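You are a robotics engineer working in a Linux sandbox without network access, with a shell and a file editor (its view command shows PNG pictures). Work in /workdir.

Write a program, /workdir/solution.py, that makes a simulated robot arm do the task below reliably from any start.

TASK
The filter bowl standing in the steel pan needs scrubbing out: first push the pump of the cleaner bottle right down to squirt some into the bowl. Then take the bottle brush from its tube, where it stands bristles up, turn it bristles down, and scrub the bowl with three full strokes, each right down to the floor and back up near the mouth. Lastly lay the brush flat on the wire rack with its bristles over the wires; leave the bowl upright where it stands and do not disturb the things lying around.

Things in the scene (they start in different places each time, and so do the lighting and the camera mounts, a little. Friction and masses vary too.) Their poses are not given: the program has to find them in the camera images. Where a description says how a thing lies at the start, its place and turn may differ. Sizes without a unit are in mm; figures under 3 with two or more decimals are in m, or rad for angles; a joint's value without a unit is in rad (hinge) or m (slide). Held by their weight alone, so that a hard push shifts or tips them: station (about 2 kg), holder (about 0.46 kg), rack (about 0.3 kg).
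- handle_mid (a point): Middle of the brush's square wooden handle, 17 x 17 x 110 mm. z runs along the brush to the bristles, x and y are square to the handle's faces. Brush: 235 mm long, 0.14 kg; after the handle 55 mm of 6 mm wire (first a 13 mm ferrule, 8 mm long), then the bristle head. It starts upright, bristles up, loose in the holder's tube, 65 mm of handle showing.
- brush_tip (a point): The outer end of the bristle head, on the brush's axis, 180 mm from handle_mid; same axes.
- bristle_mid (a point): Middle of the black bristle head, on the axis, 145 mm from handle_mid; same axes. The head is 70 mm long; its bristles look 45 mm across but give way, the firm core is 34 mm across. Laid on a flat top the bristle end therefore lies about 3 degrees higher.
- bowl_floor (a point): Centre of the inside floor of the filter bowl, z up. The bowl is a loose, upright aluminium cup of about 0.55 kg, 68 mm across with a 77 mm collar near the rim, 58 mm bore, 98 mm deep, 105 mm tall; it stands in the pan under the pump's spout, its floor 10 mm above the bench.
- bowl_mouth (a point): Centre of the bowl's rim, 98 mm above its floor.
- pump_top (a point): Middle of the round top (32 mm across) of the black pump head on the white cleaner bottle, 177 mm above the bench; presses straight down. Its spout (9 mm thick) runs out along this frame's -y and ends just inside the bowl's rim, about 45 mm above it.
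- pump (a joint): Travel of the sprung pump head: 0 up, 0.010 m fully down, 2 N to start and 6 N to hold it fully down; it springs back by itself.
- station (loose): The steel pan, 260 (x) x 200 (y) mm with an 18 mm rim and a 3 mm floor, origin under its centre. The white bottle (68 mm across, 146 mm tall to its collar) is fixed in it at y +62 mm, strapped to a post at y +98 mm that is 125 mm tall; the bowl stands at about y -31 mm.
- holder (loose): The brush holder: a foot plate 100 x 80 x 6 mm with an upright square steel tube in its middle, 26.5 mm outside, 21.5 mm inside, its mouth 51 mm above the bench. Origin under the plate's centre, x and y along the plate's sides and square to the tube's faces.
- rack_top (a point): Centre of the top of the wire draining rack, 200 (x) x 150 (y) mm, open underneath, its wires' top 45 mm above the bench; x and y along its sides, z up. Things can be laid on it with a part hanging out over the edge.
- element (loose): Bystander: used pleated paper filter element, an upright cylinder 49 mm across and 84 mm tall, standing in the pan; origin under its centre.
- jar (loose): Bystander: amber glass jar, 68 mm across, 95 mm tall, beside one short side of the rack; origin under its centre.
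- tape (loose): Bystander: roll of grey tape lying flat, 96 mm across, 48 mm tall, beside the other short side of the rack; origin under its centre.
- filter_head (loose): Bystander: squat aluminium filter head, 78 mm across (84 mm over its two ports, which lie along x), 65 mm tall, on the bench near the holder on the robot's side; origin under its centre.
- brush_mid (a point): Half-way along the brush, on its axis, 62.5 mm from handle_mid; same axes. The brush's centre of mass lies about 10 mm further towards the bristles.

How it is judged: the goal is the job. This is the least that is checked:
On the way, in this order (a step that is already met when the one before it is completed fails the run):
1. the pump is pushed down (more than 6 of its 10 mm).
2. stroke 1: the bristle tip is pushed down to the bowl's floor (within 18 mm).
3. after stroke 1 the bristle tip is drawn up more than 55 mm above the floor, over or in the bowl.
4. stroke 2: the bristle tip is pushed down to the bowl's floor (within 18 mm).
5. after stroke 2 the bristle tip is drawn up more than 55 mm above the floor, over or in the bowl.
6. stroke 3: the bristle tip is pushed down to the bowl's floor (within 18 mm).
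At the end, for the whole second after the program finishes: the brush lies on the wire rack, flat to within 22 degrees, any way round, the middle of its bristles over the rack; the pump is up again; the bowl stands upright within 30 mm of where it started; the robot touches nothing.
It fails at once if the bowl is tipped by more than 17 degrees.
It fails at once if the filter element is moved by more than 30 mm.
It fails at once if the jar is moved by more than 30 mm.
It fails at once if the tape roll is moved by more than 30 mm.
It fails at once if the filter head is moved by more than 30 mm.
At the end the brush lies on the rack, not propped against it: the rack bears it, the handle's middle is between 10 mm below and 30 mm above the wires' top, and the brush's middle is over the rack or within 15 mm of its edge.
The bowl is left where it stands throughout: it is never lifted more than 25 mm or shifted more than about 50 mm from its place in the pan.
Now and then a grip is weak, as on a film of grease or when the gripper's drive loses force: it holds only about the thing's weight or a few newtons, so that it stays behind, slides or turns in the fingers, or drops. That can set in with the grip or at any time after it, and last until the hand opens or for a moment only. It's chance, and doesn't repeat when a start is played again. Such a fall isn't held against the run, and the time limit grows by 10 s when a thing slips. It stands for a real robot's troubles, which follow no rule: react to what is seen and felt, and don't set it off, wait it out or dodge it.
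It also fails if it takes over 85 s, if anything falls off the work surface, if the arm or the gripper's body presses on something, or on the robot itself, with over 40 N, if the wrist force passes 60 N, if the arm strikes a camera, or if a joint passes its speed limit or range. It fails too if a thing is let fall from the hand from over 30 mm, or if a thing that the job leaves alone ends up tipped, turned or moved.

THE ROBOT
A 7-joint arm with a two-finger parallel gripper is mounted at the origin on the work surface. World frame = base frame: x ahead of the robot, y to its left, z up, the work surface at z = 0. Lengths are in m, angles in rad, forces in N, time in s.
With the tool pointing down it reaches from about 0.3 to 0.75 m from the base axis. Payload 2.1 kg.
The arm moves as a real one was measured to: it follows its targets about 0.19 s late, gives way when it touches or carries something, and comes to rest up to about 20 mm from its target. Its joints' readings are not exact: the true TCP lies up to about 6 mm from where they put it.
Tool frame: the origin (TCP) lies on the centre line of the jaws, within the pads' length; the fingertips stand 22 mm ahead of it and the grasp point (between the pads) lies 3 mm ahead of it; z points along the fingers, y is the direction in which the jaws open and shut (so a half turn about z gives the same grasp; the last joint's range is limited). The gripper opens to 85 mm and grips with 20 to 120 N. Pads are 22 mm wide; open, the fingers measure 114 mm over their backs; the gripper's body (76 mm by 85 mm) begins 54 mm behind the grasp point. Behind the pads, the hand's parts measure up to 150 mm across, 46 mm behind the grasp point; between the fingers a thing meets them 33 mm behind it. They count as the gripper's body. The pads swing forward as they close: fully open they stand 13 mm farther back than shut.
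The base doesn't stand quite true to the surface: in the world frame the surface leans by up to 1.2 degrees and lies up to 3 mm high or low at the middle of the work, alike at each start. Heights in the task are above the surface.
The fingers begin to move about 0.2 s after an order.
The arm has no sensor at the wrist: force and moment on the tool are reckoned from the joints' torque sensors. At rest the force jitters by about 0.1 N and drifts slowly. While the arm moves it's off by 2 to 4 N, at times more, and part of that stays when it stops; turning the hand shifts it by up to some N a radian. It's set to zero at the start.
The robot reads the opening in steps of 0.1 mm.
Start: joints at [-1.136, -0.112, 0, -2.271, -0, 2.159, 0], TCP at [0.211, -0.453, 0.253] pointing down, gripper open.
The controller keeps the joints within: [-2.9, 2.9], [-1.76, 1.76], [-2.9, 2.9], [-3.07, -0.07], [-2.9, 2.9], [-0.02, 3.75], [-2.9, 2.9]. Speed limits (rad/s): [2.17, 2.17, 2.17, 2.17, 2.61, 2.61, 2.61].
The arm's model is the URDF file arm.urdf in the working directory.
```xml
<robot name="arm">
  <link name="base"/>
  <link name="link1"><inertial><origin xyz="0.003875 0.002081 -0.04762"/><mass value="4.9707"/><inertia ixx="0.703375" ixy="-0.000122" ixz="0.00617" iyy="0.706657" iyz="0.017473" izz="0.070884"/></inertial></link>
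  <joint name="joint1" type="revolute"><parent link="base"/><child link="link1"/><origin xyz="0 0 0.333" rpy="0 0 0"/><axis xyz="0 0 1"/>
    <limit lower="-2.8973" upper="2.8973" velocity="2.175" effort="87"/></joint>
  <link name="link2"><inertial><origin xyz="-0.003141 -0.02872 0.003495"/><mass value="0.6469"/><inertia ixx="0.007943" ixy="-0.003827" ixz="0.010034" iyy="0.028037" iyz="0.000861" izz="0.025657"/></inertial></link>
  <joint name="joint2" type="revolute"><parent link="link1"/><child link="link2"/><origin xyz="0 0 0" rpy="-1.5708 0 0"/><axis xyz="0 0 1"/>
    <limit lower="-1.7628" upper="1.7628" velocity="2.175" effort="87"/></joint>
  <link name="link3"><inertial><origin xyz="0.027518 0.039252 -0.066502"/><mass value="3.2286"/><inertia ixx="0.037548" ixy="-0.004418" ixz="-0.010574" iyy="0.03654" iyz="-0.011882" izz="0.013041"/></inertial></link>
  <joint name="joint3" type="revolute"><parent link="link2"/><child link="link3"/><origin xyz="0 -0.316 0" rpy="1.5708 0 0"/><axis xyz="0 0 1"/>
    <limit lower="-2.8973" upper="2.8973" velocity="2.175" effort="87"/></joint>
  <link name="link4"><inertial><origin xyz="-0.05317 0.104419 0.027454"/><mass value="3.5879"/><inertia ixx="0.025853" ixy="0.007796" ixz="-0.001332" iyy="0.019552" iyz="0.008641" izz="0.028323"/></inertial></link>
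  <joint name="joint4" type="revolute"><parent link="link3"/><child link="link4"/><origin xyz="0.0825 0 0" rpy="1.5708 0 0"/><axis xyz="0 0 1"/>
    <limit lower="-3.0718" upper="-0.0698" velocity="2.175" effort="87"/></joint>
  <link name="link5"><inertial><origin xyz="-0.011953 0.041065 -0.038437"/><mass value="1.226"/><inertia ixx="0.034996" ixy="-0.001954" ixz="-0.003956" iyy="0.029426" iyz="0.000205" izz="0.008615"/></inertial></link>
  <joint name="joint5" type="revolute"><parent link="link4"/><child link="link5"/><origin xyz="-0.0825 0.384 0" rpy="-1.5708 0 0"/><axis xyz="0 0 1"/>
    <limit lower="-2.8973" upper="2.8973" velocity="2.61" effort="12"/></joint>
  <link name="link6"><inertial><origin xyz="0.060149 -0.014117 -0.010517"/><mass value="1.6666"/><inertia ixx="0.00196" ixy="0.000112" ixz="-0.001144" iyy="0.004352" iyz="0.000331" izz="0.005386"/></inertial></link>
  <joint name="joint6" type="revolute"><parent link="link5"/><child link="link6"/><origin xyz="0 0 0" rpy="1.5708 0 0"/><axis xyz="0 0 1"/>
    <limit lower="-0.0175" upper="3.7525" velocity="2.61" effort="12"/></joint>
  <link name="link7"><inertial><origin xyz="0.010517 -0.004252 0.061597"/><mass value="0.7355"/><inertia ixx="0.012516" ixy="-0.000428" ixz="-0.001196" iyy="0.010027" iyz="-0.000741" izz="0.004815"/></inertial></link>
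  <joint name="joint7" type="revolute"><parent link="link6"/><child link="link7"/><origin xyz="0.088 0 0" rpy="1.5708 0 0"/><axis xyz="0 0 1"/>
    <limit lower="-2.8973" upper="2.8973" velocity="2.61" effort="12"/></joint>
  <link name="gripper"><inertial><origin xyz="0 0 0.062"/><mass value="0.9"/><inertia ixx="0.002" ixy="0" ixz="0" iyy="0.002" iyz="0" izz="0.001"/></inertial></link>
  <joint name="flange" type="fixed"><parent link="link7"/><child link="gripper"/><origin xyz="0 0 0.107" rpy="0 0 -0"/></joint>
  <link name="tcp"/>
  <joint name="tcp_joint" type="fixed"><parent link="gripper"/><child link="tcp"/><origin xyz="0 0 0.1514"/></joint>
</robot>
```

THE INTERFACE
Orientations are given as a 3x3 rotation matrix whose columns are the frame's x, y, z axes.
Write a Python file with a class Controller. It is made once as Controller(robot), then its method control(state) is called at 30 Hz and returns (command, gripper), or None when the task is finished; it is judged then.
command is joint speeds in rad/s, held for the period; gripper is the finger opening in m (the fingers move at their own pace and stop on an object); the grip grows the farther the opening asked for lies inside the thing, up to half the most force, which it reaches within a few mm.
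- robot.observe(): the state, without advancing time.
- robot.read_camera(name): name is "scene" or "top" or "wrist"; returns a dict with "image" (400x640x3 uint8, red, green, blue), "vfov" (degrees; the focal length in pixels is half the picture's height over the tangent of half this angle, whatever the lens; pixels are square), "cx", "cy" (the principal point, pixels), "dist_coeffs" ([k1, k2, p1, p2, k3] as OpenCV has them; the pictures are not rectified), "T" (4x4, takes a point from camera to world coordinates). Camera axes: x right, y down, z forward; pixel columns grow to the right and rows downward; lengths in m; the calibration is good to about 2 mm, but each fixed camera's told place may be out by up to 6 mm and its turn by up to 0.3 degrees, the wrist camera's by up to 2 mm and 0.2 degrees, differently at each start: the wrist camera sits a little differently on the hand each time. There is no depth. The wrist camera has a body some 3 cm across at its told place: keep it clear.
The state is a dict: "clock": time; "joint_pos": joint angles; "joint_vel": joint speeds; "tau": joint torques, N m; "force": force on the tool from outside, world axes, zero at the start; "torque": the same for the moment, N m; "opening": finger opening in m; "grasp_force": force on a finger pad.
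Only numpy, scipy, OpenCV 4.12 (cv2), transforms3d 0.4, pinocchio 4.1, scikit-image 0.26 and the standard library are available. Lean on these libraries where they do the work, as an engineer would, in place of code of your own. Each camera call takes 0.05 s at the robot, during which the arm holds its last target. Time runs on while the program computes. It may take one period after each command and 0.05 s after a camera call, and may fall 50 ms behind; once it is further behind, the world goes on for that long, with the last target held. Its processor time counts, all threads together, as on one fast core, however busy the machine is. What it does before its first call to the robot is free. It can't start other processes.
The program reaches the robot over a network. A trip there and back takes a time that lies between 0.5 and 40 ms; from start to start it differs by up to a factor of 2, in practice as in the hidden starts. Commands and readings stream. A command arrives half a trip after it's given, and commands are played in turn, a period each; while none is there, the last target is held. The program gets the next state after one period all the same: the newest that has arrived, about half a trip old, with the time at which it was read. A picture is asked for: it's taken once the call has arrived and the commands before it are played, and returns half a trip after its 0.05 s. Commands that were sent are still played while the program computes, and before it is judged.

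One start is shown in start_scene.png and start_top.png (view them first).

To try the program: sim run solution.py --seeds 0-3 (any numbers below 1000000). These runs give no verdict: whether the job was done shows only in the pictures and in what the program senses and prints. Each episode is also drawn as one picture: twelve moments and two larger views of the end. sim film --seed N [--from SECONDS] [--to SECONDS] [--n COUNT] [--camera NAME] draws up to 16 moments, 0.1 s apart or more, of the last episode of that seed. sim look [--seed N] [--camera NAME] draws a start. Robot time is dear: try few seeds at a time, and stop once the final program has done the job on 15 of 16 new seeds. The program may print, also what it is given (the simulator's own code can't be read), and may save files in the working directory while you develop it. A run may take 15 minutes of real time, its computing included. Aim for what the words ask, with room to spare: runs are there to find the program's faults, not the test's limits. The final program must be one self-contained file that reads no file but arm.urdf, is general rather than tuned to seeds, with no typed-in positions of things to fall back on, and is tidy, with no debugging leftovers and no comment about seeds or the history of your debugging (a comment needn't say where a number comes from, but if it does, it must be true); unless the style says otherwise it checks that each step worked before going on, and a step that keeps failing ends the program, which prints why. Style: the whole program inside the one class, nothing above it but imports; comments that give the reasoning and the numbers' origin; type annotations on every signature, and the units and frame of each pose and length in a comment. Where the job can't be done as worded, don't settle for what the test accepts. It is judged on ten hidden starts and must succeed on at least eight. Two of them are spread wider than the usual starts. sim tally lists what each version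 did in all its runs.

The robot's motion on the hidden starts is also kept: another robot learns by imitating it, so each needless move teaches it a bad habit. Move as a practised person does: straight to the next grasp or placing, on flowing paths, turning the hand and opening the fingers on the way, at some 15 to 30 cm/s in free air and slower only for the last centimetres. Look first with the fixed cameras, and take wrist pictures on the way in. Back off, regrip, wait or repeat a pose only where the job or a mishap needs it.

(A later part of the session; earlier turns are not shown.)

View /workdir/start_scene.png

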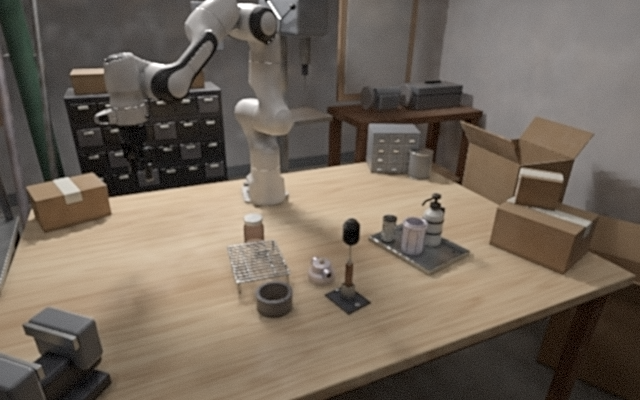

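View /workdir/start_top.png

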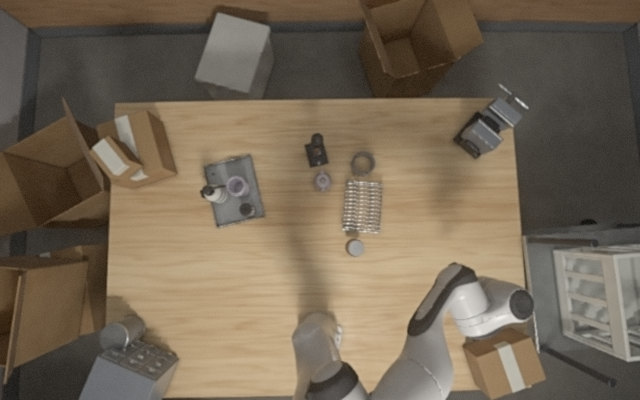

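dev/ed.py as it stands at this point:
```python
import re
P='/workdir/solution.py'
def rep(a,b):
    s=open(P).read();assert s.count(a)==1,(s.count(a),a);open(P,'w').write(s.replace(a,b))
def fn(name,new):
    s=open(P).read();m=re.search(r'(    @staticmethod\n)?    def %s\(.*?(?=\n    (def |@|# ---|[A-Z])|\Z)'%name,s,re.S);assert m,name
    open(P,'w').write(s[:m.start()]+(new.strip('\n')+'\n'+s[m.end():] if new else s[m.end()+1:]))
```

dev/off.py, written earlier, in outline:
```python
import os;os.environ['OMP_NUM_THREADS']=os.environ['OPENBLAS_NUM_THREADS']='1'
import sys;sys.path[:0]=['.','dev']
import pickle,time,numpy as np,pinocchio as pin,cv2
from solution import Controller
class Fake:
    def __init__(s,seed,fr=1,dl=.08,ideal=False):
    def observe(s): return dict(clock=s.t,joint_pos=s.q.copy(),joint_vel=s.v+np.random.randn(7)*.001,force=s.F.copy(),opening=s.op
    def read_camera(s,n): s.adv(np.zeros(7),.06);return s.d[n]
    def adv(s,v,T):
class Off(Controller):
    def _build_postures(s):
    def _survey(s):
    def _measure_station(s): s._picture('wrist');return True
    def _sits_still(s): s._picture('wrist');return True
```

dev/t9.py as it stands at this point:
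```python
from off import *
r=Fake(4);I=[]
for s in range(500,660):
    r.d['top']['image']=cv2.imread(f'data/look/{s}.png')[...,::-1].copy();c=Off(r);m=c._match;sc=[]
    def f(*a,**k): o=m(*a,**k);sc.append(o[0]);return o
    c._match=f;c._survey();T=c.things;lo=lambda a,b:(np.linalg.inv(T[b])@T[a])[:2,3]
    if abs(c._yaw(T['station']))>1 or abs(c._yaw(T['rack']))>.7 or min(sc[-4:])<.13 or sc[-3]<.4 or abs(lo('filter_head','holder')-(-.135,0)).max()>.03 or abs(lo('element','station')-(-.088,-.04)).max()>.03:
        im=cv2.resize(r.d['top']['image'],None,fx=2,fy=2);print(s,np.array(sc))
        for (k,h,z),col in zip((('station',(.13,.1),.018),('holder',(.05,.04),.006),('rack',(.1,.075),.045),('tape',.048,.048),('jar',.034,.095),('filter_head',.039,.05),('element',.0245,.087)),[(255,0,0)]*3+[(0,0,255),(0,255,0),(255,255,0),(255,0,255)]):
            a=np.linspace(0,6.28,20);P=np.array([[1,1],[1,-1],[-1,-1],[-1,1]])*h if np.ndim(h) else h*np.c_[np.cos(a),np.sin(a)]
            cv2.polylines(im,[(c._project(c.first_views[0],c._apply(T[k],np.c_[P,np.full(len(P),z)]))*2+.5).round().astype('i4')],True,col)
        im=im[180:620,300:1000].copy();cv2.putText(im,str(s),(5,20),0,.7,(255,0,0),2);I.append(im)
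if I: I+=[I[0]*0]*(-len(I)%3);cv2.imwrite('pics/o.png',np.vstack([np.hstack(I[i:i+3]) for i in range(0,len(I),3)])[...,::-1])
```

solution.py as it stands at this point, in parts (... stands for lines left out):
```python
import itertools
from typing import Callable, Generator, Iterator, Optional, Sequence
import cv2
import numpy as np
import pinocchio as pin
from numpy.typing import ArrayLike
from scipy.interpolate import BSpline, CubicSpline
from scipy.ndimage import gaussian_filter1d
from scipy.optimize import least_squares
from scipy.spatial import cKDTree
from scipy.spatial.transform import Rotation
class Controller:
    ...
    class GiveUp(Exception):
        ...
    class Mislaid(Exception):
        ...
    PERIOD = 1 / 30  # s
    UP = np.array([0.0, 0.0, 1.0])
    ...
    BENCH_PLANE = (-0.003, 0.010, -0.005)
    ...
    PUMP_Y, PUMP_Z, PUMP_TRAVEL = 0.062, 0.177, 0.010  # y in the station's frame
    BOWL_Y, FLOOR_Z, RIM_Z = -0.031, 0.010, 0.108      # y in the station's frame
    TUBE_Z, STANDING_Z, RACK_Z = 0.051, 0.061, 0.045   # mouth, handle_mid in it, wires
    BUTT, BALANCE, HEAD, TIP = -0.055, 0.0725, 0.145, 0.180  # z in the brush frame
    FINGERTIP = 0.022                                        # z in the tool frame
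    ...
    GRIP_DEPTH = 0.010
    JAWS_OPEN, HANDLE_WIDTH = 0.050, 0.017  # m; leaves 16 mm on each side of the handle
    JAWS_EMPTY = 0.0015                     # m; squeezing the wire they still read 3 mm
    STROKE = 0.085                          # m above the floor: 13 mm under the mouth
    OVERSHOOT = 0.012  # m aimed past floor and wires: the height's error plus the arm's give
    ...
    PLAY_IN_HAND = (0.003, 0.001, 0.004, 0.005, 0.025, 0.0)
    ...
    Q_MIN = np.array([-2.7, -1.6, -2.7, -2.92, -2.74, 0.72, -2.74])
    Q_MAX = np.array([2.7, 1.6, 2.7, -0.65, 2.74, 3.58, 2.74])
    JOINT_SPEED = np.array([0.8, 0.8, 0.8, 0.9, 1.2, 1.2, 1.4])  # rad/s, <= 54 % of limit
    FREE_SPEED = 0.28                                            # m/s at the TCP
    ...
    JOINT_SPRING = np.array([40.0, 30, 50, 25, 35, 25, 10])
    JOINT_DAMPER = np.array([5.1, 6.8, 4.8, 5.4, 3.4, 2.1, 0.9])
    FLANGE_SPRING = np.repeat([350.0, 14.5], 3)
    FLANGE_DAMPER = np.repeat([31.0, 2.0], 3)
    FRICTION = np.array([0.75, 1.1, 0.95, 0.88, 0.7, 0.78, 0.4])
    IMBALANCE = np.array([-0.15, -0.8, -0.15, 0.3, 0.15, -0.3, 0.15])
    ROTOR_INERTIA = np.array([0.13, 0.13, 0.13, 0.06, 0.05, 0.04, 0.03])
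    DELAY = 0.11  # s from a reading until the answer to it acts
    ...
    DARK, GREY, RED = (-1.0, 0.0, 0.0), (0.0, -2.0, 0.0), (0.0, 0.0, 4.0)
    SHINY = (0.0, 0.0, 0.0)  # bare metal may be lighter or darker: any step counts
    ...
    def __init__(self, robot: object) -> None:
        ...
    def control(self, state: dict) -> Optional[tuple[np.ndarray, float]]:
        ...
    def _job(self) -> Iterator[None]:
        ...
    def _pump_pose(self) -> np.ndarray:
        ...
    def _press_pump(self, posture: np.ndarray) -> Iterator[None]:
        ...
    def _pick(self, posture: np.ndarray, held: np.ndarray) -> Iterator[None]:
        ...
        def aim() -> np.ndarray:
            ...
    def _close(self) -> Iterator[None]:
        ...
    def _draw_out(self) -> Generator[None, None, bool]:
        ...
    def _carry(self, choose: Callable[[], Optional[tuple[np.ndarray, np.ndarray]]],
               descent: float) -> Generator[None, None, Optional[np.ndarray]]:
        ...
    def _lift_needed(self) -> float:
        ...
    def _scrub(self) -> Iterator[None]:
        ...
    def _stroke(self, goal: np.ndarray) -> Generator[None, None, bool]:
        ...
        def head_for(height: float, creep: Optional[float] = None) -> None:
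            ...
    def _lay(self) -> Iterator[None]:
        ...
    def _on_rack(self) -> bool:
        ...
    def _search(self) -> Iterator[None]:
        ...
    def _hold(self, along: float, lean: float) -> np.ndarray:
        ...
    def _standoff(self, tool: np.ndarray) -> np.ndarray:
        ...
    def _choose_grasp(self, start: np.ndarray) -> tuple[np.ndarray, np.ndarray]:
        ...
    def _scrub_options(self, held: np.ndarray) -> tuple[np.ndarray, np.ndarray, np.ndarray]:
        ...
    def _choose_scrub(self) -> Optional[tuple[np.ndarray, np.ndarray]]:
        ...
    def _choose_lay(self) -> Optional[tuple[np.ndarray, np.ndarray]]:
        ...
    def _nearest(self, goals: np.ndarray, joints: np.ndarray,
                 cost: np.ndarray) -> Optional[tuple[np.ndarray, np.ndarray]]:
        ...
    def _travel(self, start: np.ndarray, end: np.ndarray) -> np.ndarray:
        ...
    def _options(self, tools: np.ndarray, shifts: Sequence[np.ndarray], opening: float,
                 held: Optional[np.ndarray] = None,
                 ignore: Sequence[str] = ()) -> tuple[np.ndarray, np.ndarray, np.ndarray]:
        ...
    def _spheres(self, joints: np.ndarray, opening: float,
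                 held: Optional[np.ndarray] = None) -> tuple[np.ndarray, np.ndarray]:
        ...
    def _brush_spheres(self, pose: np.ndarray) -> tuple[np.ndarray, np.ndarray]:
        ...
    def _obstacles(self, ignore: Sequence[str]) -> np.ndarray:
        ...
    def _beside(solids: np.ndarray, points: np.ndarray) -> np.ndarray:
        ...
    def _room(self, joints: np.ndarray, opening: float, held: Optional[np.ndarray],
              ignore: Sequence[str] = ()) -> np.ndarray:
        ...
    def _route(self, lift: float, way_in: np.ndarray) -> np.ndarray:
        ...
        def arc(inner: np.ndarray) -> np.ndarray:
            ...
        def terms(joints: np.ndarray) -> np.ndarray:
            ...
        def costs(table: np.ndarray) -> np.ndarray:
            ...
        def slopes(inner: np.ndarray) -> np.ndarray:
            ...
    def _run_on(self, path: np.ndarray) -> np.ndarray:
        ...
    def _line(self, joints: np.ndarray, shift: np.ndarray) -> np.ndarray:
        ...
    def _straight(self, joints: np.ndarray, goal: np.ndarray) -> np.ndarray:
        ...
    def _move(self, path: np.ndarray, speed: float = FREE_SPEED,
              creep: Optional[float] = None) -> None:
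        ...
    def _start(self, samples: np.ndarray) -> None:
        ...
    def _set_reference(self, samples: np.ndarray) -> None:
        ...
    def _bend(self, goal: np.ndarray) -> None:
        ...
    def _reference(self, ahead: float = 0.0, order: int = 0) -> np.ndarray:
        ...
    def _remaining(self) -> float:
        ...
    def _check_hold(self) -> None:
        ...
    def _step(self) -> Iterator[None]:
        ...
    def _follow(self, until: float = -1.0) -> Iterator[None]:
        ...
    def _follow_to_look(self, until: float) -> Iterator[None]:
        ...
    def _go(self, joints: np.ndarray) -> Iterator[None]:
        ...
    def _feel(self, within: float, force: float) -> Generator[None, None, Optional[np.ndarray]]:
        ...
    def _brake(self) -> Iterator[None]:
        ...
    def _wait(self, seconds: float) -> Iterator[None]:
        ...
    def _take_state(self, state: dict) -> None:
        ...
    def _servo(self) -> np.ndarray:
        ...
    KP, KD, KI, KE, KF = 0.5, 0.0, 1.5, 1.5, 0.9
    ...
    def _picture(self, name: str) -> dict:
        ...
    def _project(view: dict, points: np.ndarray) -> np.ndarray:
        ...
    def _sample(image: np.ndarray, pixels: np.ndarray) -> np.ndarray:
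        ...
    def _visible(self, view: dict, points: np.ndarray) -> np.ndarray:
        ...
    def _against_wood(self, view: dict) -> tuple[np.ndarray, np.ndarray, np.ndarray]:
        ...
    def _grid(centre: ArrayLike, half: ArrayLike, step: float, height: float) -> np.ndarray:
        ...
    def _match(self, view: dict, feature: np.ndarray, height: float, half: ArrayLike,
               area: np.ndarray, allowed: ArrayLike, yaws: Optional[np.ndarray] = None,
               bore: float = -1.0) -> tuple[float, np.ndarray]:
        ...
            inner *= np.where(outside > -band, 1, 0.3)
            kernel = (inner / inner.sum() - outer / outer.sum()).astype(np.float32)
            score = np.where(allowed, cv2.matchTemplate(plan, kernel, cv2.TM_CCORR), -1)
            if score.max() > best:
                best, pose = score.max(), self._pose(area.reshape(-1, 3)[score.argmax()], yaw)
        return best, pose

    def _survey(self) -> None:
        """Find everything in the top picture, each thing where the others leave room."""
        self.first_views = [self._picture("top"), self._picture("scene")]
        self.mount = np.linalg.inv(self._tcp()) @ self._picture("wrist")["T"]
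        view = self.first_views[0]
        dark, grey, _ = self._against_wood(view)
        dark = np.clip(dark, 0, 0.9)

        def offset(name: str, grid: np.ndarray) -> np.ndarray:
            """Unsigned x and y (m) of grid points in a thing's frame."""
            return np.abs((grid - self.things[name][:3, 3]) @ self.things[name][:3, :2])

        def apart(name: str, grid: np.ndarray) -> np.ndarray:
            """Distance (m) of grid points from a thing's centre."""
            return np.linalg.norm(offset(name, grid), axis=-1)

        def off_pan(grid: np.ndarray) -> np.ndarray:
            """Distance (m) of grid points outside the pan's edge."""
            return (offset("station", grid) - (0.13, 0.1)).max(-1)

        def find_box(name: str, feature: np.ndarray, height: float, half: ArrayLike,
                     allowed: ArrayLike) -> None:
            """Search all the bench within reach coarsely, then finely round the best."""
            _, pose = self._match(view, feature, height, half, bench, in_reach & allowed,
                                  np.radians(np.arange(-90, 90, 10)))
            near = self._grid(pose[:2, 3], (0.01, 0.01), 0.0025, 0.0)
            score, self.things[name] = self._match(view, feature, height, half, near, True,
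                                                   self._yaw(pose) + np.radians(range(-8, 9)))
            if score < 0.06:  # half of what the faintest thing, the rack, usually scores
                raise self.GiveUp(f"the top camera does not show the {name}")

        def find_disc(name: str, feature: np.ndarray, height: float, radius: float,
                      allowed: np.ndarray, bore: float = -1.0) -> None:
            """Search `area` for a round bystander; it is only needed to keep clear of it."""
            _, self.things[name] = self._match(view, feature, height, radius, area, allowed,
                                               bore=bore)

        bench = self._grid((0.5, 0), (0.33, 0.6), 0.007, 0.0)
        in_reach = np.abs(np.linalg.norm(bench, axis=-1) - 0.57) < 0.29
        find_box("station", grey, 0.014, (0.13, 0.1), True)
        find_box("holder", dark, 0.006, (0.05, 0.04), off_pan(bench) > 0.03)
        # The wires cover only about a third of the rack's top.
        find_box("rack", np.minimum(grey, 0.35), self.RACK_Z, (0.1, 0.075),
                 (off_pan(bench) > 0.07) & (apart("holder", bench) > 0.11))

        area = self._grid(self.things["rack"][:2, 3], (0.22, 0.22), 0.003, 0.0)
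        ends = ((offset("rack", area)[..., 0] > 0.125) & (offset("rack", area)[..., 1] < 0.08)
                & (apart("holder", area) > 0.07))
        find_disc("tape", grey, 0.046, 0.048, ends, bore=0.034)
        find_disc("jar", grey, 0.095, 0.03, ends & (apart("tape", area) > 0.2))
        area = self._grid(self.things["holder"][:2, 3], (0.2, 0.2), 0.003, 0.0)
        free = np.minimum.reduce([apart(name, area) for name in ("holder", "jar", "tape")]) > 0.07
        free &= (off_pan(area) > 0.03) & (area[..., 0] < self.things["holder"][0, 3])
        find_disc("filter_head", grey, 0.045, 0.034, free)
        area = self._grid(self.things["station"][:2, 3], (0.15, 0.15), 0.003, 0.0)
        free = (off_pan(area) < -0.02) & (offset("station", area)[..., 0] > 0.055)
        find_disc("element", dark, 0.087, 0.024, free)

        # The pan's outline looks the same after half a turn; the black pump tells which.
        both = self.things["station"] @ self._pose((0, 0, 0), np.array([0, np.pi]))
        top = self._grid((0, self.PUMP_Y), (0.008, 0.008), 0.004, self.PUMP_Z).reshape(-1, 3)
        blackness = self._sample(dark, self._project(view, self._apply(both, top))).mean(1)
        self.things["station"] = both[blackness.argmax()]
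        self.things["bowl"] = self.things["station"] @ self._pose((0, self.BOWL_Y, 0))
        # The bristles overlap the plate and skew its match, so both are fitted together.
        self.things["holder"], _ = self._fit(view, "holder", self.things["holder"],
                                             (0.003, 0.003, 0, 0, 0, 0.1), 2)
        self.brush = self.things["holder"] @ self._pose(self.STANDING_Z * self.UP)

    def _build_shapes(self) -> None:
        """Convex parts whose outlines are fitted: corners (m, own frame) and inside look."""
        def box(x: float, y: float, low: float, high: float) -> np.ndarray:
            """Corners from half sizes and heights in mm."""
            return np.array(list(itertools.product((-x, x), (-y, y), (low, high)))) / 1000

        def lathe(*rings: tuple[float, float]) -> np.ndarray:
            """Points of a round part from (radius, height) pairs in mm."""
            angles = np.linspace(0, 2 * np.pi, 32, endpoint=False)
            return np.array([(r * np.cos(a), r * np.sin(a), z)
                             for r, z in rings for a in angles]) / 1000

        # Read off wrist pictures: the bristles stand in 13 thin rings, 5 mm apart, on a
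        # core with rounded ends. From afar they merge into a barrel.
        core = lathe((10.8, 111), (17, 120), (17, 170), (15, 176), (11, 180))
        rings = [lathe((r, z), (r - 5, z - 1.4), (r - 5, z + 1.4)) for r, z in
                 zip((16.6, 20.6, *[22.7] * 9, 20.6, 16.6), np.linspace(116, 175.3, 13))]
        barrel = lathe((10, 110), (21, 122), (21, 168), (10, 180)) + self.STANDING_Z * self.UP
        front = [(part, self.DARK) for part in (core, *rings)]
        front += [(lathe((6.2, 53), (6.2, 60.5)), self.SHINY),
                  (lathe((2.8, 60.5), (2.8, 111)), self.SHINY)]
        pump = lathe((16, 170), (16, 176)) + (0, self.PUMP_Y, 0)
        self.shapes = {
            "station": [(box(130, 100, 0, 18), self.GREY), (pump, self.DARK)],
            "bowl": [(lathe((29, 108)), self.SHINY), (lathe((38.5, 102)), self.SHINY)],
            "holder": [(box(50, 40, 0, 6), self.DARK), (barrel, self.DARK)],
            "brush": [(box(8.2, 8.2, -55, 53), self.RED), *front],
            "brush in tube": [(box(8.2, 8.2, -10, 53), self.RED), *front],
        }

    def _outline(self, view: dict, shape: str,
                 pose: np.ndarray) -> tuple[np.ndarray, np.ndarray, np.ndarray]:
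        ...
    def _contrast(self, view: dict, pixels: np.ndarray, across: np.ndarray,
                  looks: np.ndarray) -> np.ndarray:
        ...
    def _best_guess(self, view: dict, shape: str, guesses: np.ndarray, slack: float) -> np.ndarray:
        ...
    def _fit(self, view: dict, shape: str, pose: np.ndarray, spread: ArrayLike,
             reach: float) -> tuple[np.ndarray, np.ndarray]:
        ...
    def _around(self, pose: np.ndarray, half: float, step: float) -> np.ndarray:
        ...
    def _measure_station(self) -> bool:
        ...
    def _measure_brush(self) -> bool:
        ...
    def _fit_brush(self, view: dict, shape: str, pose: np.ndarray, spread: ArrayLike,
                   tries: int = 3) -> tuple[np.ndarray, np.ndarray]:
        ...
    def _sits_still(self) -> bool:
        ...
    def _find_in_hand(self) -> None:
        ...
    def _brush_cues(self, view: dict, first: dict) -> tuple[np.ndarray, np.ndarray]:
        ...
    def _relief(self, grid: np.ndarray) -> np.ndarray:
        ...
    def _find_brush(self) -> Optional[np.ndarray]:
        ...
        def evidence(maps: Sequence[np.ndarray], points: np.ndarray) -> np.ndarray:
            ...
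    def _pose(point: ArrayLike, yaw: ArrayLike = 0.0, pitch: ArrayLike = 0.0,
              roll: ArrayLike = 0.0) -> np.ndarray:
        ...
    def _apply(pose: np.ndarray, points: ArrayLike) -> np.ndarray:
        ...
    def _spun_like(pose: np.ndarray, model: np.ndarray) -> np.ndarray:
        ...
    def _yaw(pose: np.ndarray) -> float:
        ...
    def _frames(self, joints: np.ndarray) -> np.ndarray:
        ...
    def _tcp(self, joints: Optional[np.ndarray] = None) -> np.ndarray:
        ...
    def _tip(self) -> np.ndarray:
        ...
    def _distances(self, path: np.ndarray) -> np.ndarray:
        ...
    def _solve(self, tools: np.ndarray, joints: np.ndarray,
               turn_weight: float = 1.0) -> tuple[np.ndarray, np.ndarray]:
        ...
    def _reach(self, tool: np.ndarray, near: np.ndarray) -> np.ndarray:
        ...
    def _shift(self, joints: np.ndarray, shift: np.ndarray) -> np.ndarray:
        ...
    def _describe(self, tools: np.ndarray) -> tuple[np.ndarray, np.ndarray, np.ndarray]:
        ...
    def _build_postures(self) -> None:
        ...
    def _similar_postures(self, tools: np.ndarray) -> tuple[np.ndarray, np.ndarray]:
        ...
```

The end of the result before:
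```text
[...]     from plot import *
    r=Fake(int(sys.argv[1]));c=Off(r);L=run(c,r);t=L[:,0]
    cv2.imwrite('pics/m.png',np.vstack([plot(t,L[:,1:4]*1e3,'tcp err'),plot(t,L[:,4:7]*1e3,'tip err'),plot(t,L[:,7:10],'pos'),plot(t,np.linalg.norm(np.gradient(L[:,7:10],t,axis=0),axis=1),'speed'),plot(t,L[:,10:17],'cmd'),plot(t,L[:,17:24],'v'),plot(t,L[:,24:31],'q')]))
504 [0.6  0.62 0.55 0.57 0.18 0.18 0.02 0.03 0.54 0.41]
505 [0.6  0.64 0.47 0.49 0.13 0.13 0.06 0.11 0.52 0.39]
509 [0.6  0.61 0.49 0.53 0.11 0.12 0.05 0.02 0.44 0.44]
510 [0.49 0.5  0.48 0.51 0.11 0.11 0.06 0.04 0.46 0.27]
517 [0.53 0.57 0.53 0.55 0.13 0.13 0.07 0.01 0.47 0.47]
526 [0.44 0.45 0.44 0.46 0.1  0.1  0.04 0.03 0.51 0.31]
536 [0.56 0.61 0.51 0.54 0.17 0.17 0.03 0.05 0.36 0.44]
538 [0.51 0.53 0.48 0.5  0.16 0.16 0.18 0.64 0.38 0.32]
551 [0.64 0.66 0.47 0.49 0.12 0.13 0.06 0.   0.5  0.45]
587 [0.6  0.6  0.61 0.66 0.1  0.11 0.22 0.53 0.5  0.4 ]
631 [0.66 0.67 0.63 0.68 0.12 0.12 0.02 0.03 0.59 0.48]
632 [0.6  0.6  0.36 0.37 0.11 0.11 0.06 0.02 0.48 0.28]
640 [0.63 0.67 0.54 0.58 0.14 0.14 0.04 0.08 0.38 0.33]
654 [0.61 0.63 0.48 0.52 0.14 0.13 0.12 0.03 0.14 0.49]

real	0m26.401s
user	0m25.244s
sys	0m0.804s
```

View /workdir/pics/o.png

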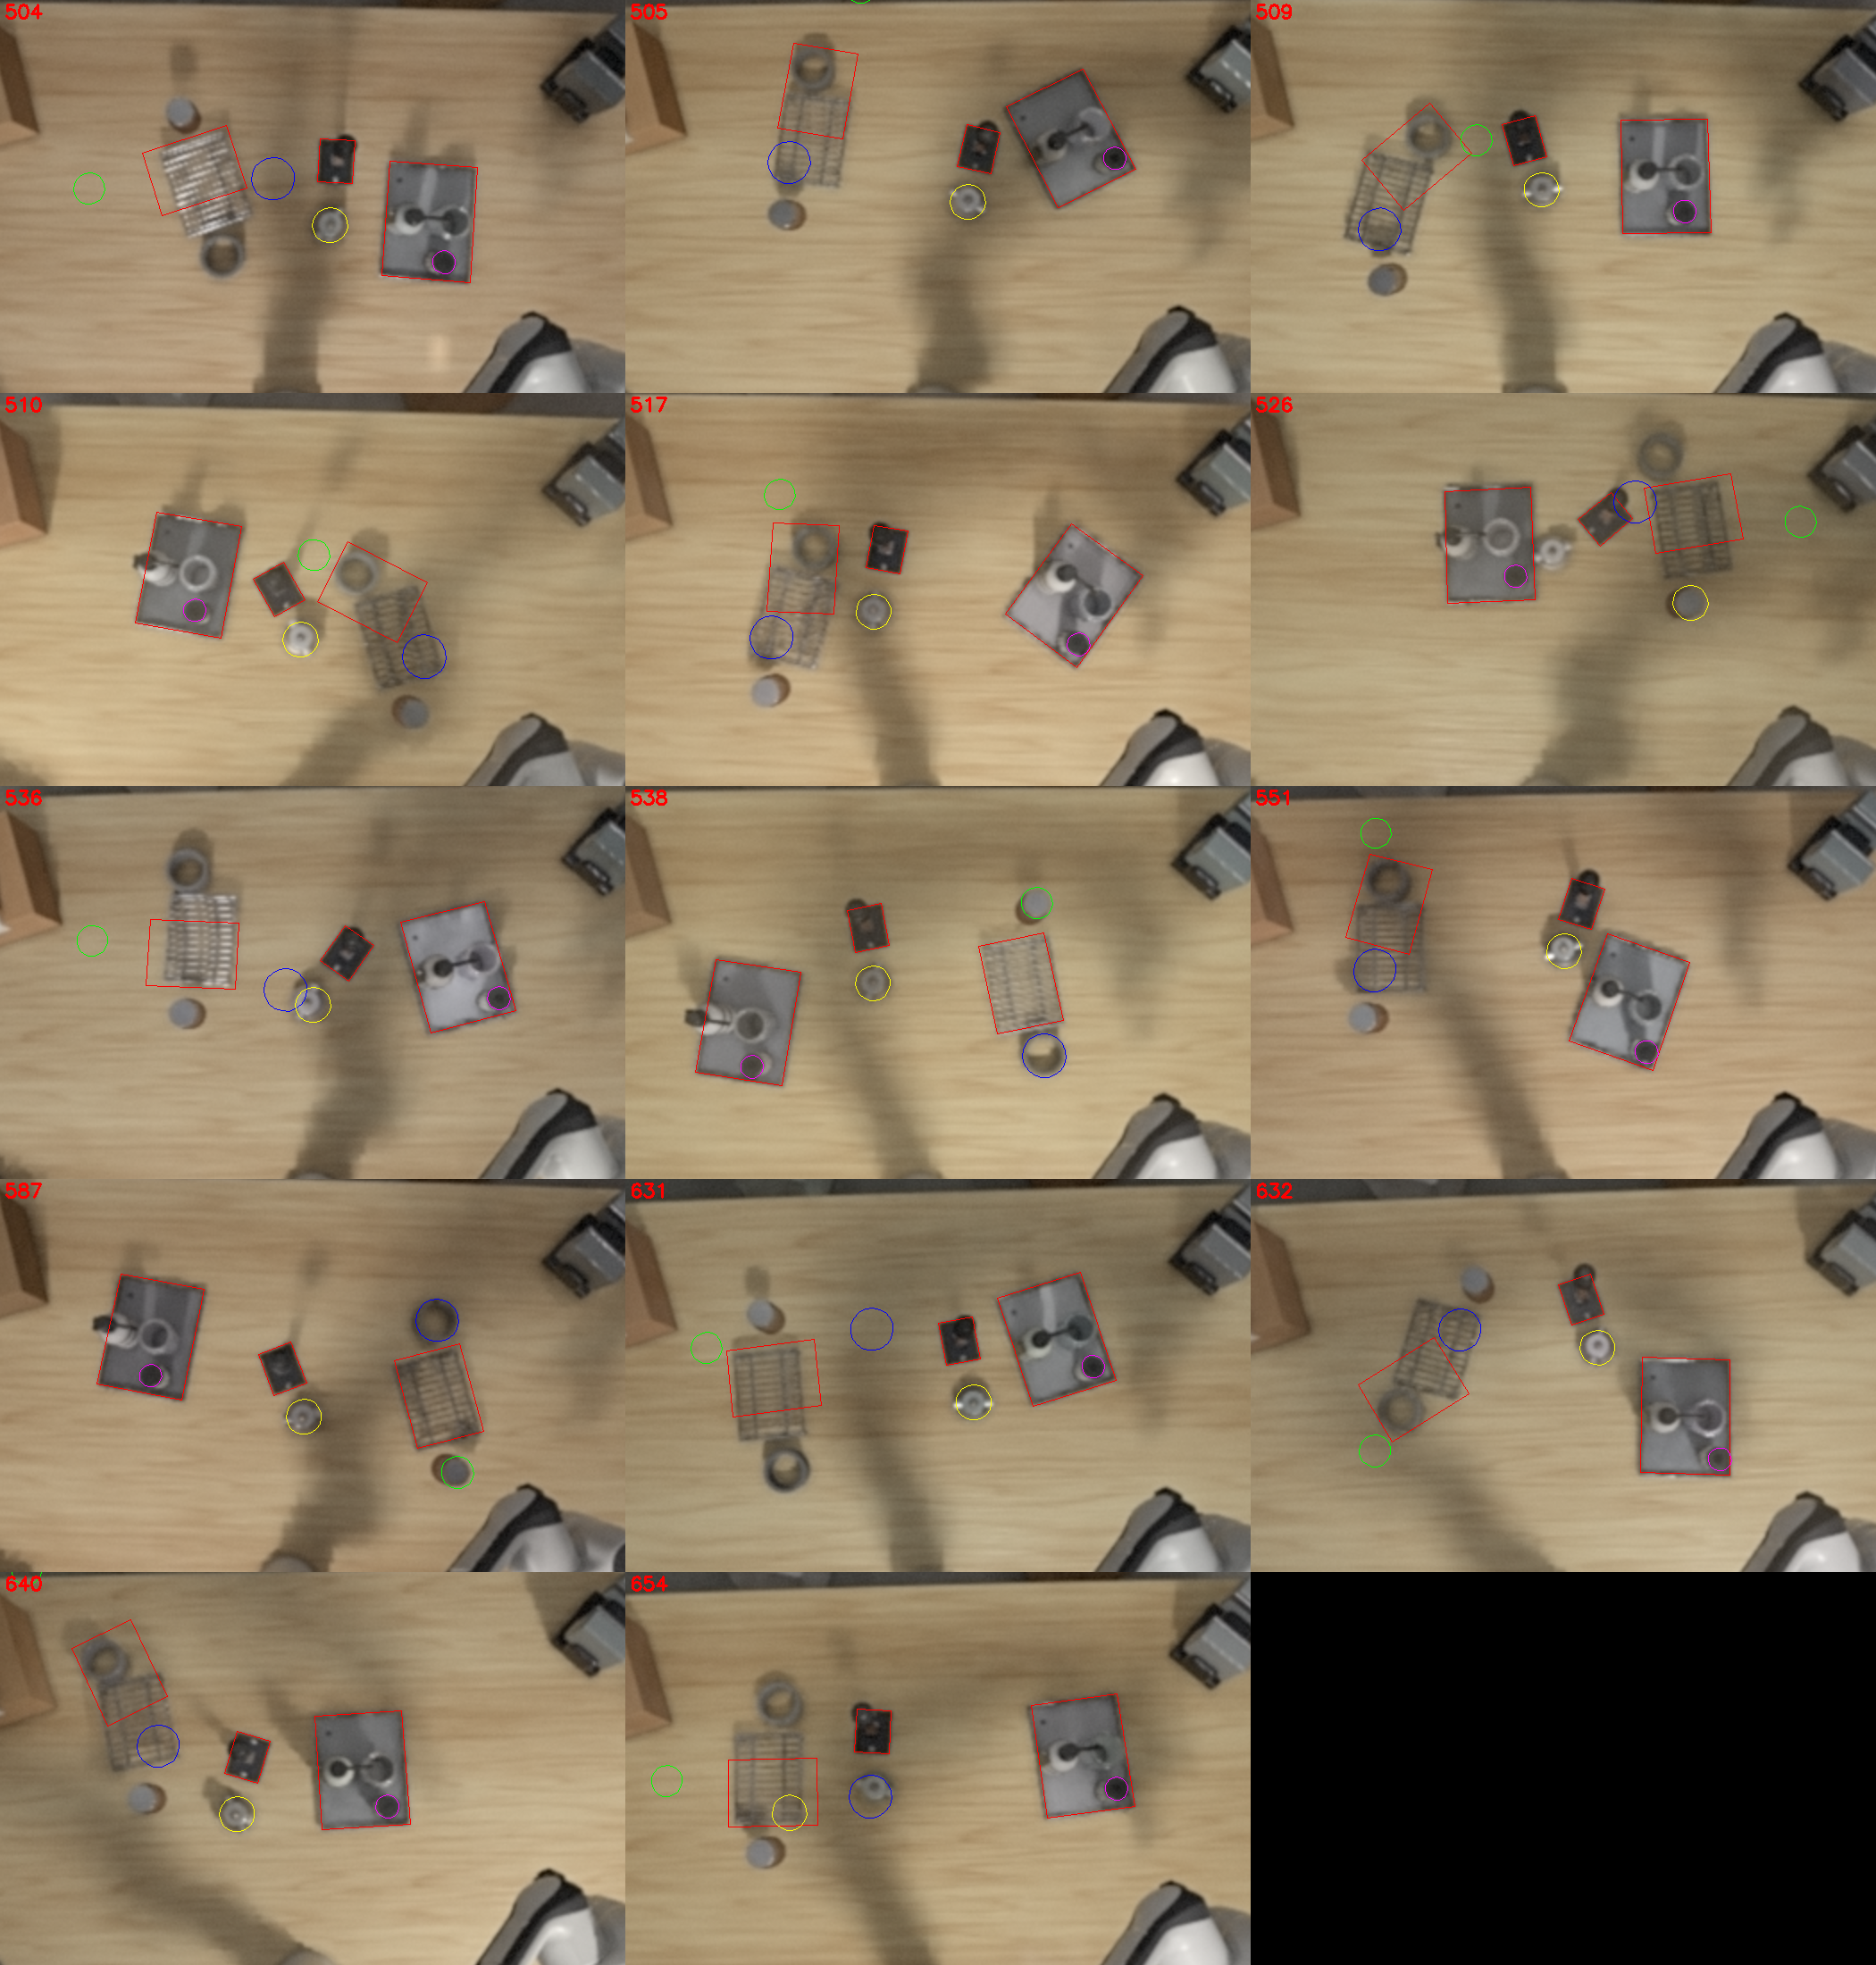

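```bash
cd /workdir && cat > /tmp/e.py <<'EOF'
import sys;sys.path.insert(0,'dev')
from ed import *
fn('_survey','''
    def _survey(self) -> None:
        """Find everything in the top picture, the plainest things first."""
        self.first_views = [self._picture("top"), self._picture("scene")]
        self.mount = np.linalg.inv(self._tcp()) @ self._picture("wrist")["T"]
        view, things = self.first_views[0], self.things
        dark, grey, _ = self._against_wood(view)
        dark = np.clip(dark, 0, 0.9)
        bench = self._grid((0.5, 0), (0.4, 0.65), 0.007, 0.0)
        distance = np.linalg.norm(bench, axis=-1)
        in_reach = (distance > 0.28) & (distance < 0.86) & (bench[..., 0] < 0.83)

        def find(name: str, feature: np.ndarray, height: float, half: ArrayLike, area: np.ndarray,
                 allowed: ArrayLike = True, yaws: Optional[np.ndarray] = None,
                 bore: float = -1.0) -> np.ndarray:
            """Pose of a thing: _match over `area`, then finely round the best."""
            _, pose = self._match(view, feature, height, half, area, allowed, yaws, bore)
            near = self._grid(pose[:2, 3], (0.01, 0.01), 0.0025, 0.0)
            yaws = None if yaws is None else self._yaw(pose) + np.radians(range(-8, 9))
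            score, pose = self._match(view, feature, height, half, near, True, yaws, bore)
            if score < 0.06:  # half of what the faintest thing, the rack, usually scores
                raise self.GiveUp(f"the top camera does not show the {name}")
            return pose

        def erase(pose: np.ndarray, *parts: np.ndarray) -> None:
            """Wipe a found thing's convex parts (m, own frame) off the map of greyness."""
            for corners in parts:
                pixels = self._project(view, self._apply(pose, corners)).round().astype(np.int32)
                cv2.fillConvexPoly(grey, cv2.convexHull(pixels), 0)

        any_way = np.radians(range(-90, 90, 10))
        pan = find("pan", grey, 0.014, (0.13, 0.1), bench, in_reach, any_way)
        # The pan's outline looks the same after half a turn; the black pump tells which.
        both = pan @ self._pose((0, 0, 0), np.array([0, np.pi]))
        blackness = [self._match(view, dark, self.PUMP_Z, 0.016,
                                 self._grid(top[:2], (0.012, 0.012), 0.003, 0.0), True)[0]
                     for top in both @ (0, self.PUMP_Y, 0, 1)]
        pan = things["station"] = both[np.argmax(blackness)]
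        things["bowl"] = pan @ self._pose((0, self.BOWL_Y, 0))
        erase(pan, self._box(135, 105, 0, 18), self._box(38, 42, 0, 177) + (0, self.PUMP_Y, 0))
        x, y = np.abs((bench - pan[:3, 3]) @ pan[:3, :2]).transpose(2, 0, 1)  # station frame
        things["element"] = find("filter element", dark, 0.087, 0.024, bench,
                                 (x > 0.055) & (x < 0.11) & (y < 0.08))

        holder = find("holder", dark, 0.006, (0.05, 0.04), bench,
                      in_reach & ((x > 0.16) | (y > 0.13)), any_way)
        # The bristles overlap the plate and skew its match, so both are fitted together.
        things["holder"], _ = self._fit(view, "holder", holder, (0.003, 0.003, 0, 0, 0, 0.1), 2)
        self.brush = things["holder"] @ self._pose(self.STANDING_Z * self.UP)
        erase(holder, self._box(56, 46, 0, 6), self._lathe((28, 0), (28, 241)))

        # The jar's lid and the filter head look alike. The filter head is the one that
        # lies near the holder on the robot's side.
        discs = []
        for _ in range(2):
            discs.append(find("jar or filter head", grey, 0.07, 0.032, bench, distance > 0.2))
            erase(discs[-1], self._lathe((42, 70)))
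        discs.sort(key=lambda disc: np.linalg.norm(disc[:3, 3] - 0.8 * holder[:3, 3]))
        eye = view["T"][:3, 3]
        for name, height, disc in zip(("filter_head", "jar"), (0.045, 0.095), discs):
            ray = disc[:3, 3] + 0.07 * self.UP - eye
            things[name] = self._pose((eye + ray * (height - eye[2]) / ray[2]) * (1, 1, 0))
        jar = things["jar"][:3, 3]
        # The rack's 0.2 m, their own radii and two small gaps lie between jar and tape.
        things["tape"] = find("tape", grey, 0.046, 0.048, bench,
                              np.abs(np.linalg.norm(bench - jar, axis=-1) - 0.36) < 0.1, bore=0.034)
        erase(things["tape"], self._lathe((50, 0), (50, 48)))
        # The wires cover only about a third of the rack's top and are easily outshone,
        # so the rack is sought just between the two.
        span = things["tape"][:3, 3] - jar
        things["rack"] = find("rack", np.minimum(grey, 0.35), self.RACK_Z, (0.1, 0.075),
                              self._grid(jar + span / 2, (0.07, 0.07), 0.005, 0.0), True,
                              np.arctan2(span[1], span[0]) + np.radians(range(-25, 26, 5)))

    @staticmethod
    def _box(x: float, y: float, low: float, high: float) -> np.ndarray:
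        """Corners (m) of an upright box from its half sizes and heights in mm."""
        return np.array(list(itertools.product((-x, x), (-y, y), (low, high)))) / 1000

    @staticmethod
    def _lathe(*rings: tuple[float, float]) -> np.ndarray:
        """Points (m) on an upright round part from (radius, height) pairs in mm."""
        angles = np.linspace(0, 2 * np.pi, 32, endpoint=False)
        return np.array([(r * np.cos(a), r * np.sin(a), z) for r, z in rings for a in angles]) / 1e3
''')
s=open(P).read()
a=s.index('        def box(x: float');b=s.index('        # Read off wrist pictures')
open(P,'w').write(s[:a]+'        box, lathe = self._box, self._lathe\n'+s[b:])
EOF
python /tmp/e.py
cat > dev/t9.py <<'EOF'
from off import *
r=Fake(4);I=[];R=[];A,B=(int(x) for x in sys.argv[1:3]);ALL=len(sys.argv)>3
for s in range(A,B):
    if s<24: r=Fake(s)
    else: r.d['top']['image']=cv2.imread(f'data/look/{s}.png')[...,::-1].copy()
    c=Off(r);m=c._match;sc=[]
    def f(*a,**k): o=m(*a,**k);sc.append(o[0]);return o
    c._match=f;t=time.process_time()
    try: c._survey()
    except c.GiveUp as e: print(s,e,np.array(sc));continue
    t=time.process_time()-t
    T=c.things;lo=lambda a,b:(np.linalg.inv(T[b])@T[a])[:2,3];sc=np.array(sc)[[1,2,3,5,7,9,11,13,15]]
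    ry=(c._yaw(T['rack'])+np.pi/2)%np.pi-np.pi/2
    R.append(np.r_[c._yaw(T['station']),T['rack'][:2,3],ry,lo('element','station'),(T['filter_head']-T['holder'])[:2,3],abs(lo('jar','rack')),abs(lo('tape','rack')),sc,t])
    if ALL or abs(c._yaw(T['station']))>1 or abs(ry)>.7 or sc[-1]<.1 or sc[-2]<.13 or sc[-3]<.3 or sc[1]-sc[2]<.12 or abs(abs(lo('jar','rack')[0])-.165)>.025 or abs(abs(lo('tape','rack')[0])-.165)>.025 or abs(lo('element','station')-(-.088,-.04)).max()>.03:
        im=cv2.resize(r.d['top']['image'],None,fx=2,fy=2);print(s,np.array(sc))
        for (k,h,z),col in zip((('station',(.13,.1),.018),('holder',(.05,.04),.006),('rack',(.1,.075),.045),('tape',.048,.048),('jar',.034,.095),('filter_head',.039,.05),('element',.0245,.087)),[(255,0,0)]*3+[(0,0,255),(0,255,0),(255,255,0),(255,0,255)]):
            a=np.linspace(0,6.28,20);P=np.array([[1,1],[1,-1],[-1,-1],[-1,1]])*h if np.ndim(h) else h*np.c_[np.cos(a),np.sin(a)]
            cv2.polylines(im,[(c._project(c.first_views[0],c._apply(T[k],np.c_[P,np.full(len(P),z)]))*2+.5).round().astype('i4')],True,col)
        im=im[180:620,300:1000].copy();cv2.putText(im,str(s),(5,20),0,.7,(255,0,0),2);I.append(im)
if I: I=I[:15];I+=[I[0]*0]*(-len(I)%3);cv2.imwrite('pics/o.png',np.vstack([np.hstack(I[i:i+3]) for i in range(0,len(I),3)])[...,::-1])
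np.set_printoptions(precision=3,linewidth=250);print('panyaw rackxy rackyaw elem(2) head-holder(2) jar(2) tape(2) | pan pump+ pump- elem holder d1 d2 tape rack | t');print(np.percentile(R,[0,2,50,98,100],axis=0))
EOF
python dev/t9.py 0 24; python dev/t9.py 500 660
```

```text
15 [0.54 0.36 0.29 0.3  0.43 0.57 0.46 0.28 0.21]
panyaw rackxy rackyaw elem(2) head-holder(2) jar(2) tape(2) | pan pump+ pump- elem holder d1 d2 tape rack | t
[[-0.471  0.408 -0.374 -0.401 -0.097 -0.058 -0.153 -0.037  0.154  0.005  0.152  0.001  0.518  0.363 -0.01   0.3    0.393  0.507  0.411  0.167  0.143  0.111]
 [-0.407  0.412 -0.358 -0.393 -0.096 -0.057 -0.146 -0.031  0.155  0.005  0.154  0.001  0.53   0.364 -0.006  0.3    0.41   0.522  0.423  0.184  0.148  0.112]
 [-0.096  0.519 -0.011 -0.096 -0.084 -0.037 -0.124  0.006  0.165  0.027  0.164  0.016  0.635  0.51   0.142  0.43   0.547  0.599  0.501  0.309  0.206  0.119]
 [ 0.357  0.593  0.375  0.357 -0.078 -0.022 -0.095  0.089  0.177  0.046  0.172  0.047  0.711  0.571  0.322  0.554  0.634  0.707  0.586  0.395  0.257  0.128]
 [ 0.454  0.612  0.385  0.404 -0.077 -0.021 -0.093  0.091  0.178  0.048  0.172  0.051  0.717  0.576  0.331  0.567  0.64   0.72   0.593  0.404  0.261  0.131]]
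549 [0.56 0.41 0.18 0.34 0.52 0.57 0.39 0.14 0.1 ]
550 [0.48 0.38 0.3  0.28 0.37 0.67 0.47 0.25 0.13]
556 [0.58 0.37 0.28 0.35 0.47 0.65 0.55 0.31 0.23]
562 [0.67 0.45 0.1  0.45 0.56 0.69 0.55 0.33 0.19]
607 [0.48 0.37 0.28 0.33 0.44 0.58 0.44 0.28 0.22]
657 [0.58 0.29 0.19 0.4  0.64 0.63 0.52 0.28 0.16]
panyaw rackxy rackyaw elem(2) head-holder(2) jar(2) tape(2) | pan pump+ pump- elem holder d1 d2 tape rack | t
[[-0.628  0.353 -0.413 -0.379 -0.108 -0.065 -0.152 -0.113  0.149  0.001  0.152  0.     0.432  0.286 -0.014  0.233  0.34   0.472  0.388  0.144  0.1    0.095]
 [-0.541  0.381 -0.383 -0.359 -0.103 -0.062 -0.151 -0.091  0.152  0.001  0.153  0.001  0.48   0.331 -0.009  0.263  0.358  0.483  0.397  0.178  0.107  0.104]
 [-0.017  0.512  0.149 -0.014 -0.087 -0.045 -0.127  0.014  0.167  0.024  0.165  0.023  0.612  0.469  0.116  0.408  0.505  0.604  0.492  0.288  0.181  0.131]
 [ 0.468  0.653  0.383  0.398 -0.078 -0.021 -0.09   0.102  0.181  0.054  0.18   0.049  0.698  0.603  0.3    0.56   0.651  0.712  0.578  0.395  0.249  0.162]
 [ 0.628  0.681  0.414  0.435 -0.076 -0.018 -0.087  0.124  0.193  0.06   0.185  0.053  0.732  0.656  0.342  0.592  0.68   0.738  0.594  0.413  0.259  0.174]]
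```

View /workdir/pics/o.png

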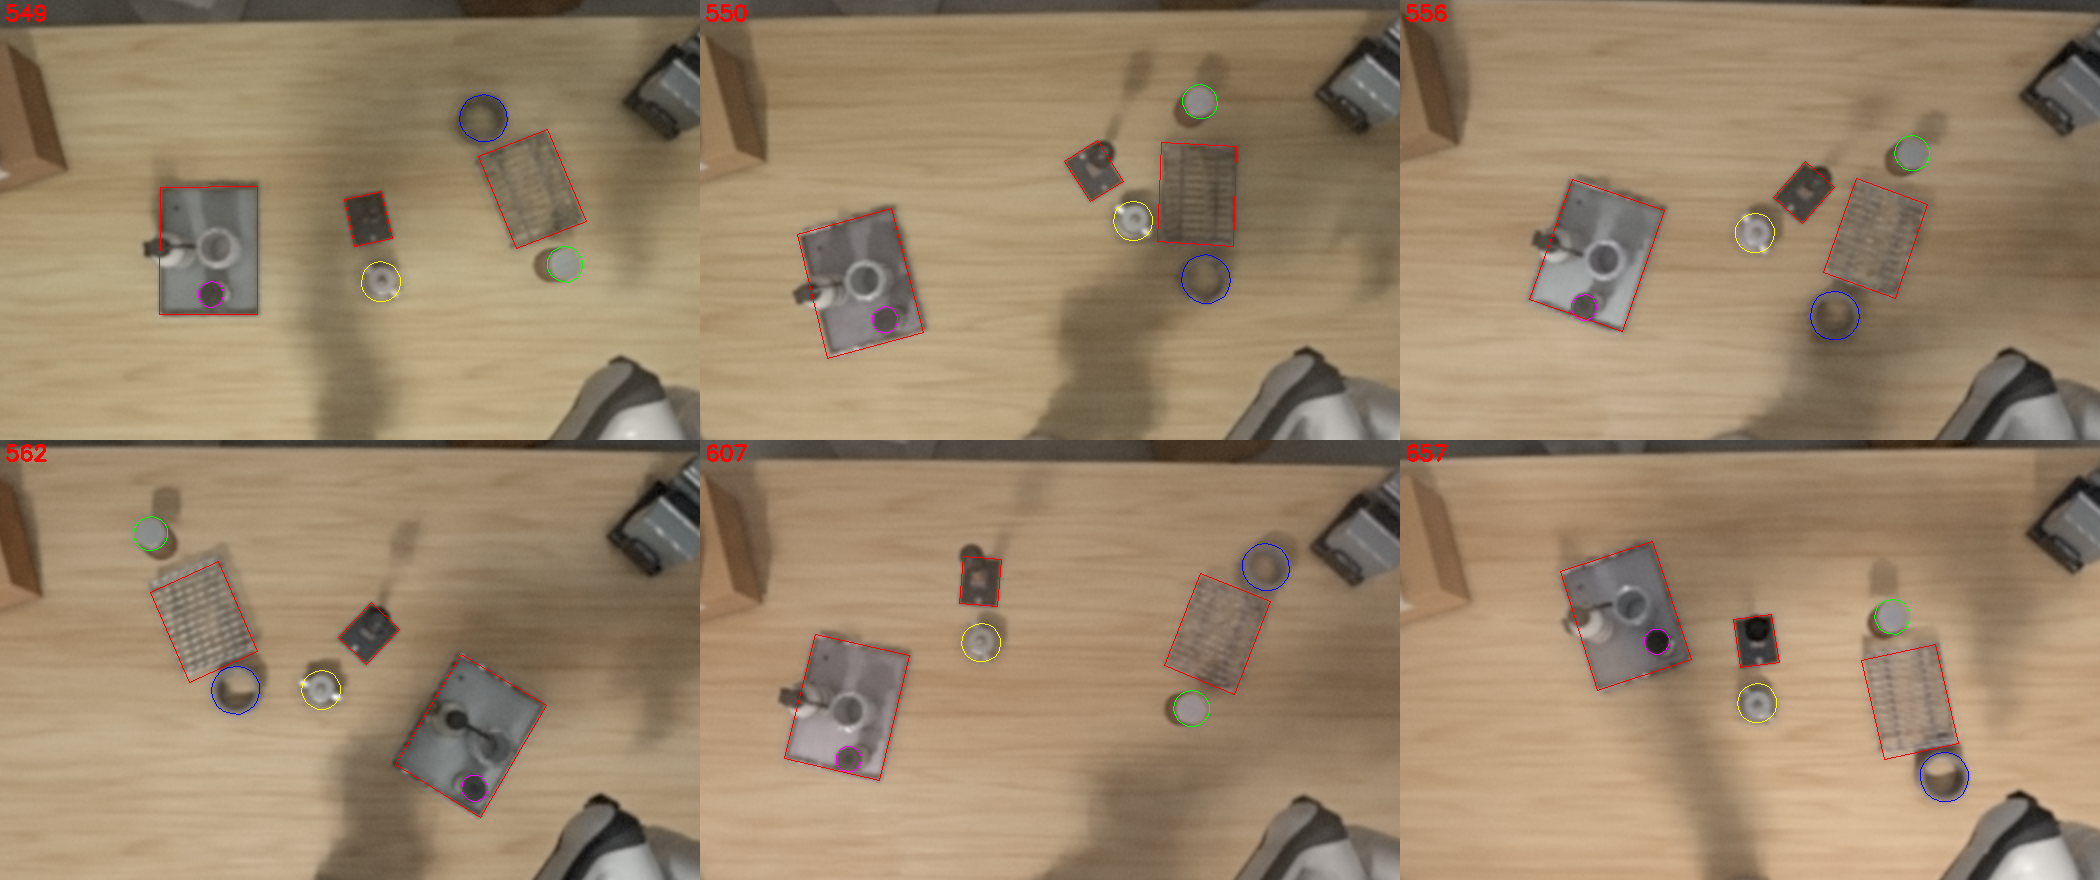

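```bash
cd /workdir && cat > /tmp/t.py <<'EOF'
import sys;sys.path.insert(0,'dev')
from off import *
for s in range(24):
    r=Fake(s);c=Off(r);c._survey();both=c.things['station']@c._pose((0,0,0),np.array([0,np.pi]));o=[]
    for v in c.first_views:
        d=np.clip(c._against_wood(v)[0],0,.9)
        o+=[c._match(v,d,c.PUMP_Z,.016,c._grid(t[:2],(.012,.012),.003,0.),True)[0] for t in both@(0,c.PUMP_Y,0,1)]
    v=c.first_views[0];d=np.clip(c._against_wood(v)[0],0,.9)
    o+=[c._match(v,d,c.PUMP_Z,.016,c._grid(t[:2],(.006,.006),.003,0.),True)[0] for t in both@(0,c.PUMP_Y,0,1)]
    o+=[c._match(v,d,.168,(.005,.04),c._grid(t[:2],(.006,.006),.003,0.),True,[c._yaw(both[0])])[0] for t in both@(0,.038,0,1)]
    print(s,c.things['station'][:2,3],np.array(o))
EOF
python /tmp/t.py
```

```text
0 [0.43 0.32] [0.54 0.27 0.49 0.   0.53 0.23 0.38 0.15]
1 [ 0.43 -0.17] [ 0.47  0.13  0.25 -0.    0.47  0.09  0.33  0.07]
2 [0.5  0.29] [0.54 0.31 0.53 0.   0.53 0.28 0.4  0.23]
3 [ 0.56 -0.28] [ 0.42  0.03 -0.01  0.    0.42  0.    0.27  0.15]
4 [0.44 0.36] [0.54 0.31 0.41 0.   0.52 0.31 0.39 0.22]
5 [ 0.47 -0.26] [0.53 0.18 0.19 0.02 0.53 0.13 0.36 0.18]
6 [0.6  0.32] [0.41 0.26 0.3  0.   0.41 0.25 0.31 0.16]
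7 [ 0.55 -0.33] [0.51 0.06 0.12 0.   0.46 0.04 0.13 0.12]
8 [0.5  0.35] [0.48 0.25 0.11 0.   0.47 0.24 0.36 0.16]
9 [ 0.6  -0.33] [ 0.46  0.01  0.27  0.    0.4  -0.01  0.29  0.04]
10 [0.57 0.2 ] [0.42 0.11 0.27 0.   0.41 0.03 0.34 0.09]
11 [0.44 0.25] [0.53 0.27 0.28 0.   0.53 0.22 0.4  0.2 ]
12 [ 0.42 -0.2 ] [0.56 0.13 0.05 0.05 0.56 0.09 0.42 0.11]
13 [ 0.51 -0.16] [0.47 0.09 0.14 0.02 0.47 0.07 0.34 0.1 ]
14 [ 0.5  -0.36] [ 0.48  0.04  0.04  0.01  0.42 -0.    0.27  0.07]
15 [0.51 0.39] [ 0.36  0.29 -0.    0.    0.36  0.29  0.23  0.13]
16 [ 0.4  -0.19] [ 0.57  0.09  0.   -0.    0.57  0.04  0.35  0.11]
17 [0.54 0.29] [0.41 0.16 0.04 0.   0.39 0.13 0.32 0.12]
18 [0.37 0.31] [0.51 0.29 0.06 0.   0.5  0.28 0.33 0.22]
19 [ 0.51 -0.23] [0.51 0.03 0.42 0.   0.51 0.03 0.31 0.16]
20 [ 0.62 -0.34] [ 0.58 -0.   -0.    0.    0.5  -0.01  0.35  0.06]
21 [0.52 0.35] [0.37 0.22 0.49 0.   0.33 0.21 0.27 0.16]
22 [ 0.44 -0.3 ] [ 0.56 -0.01  0.57  0.    0.54 -0.04  0.35  0.13]
23 [0.58 0.33] [0.52 0.33 0.36 0.   0.52 0.33 0.36 0.18]
```

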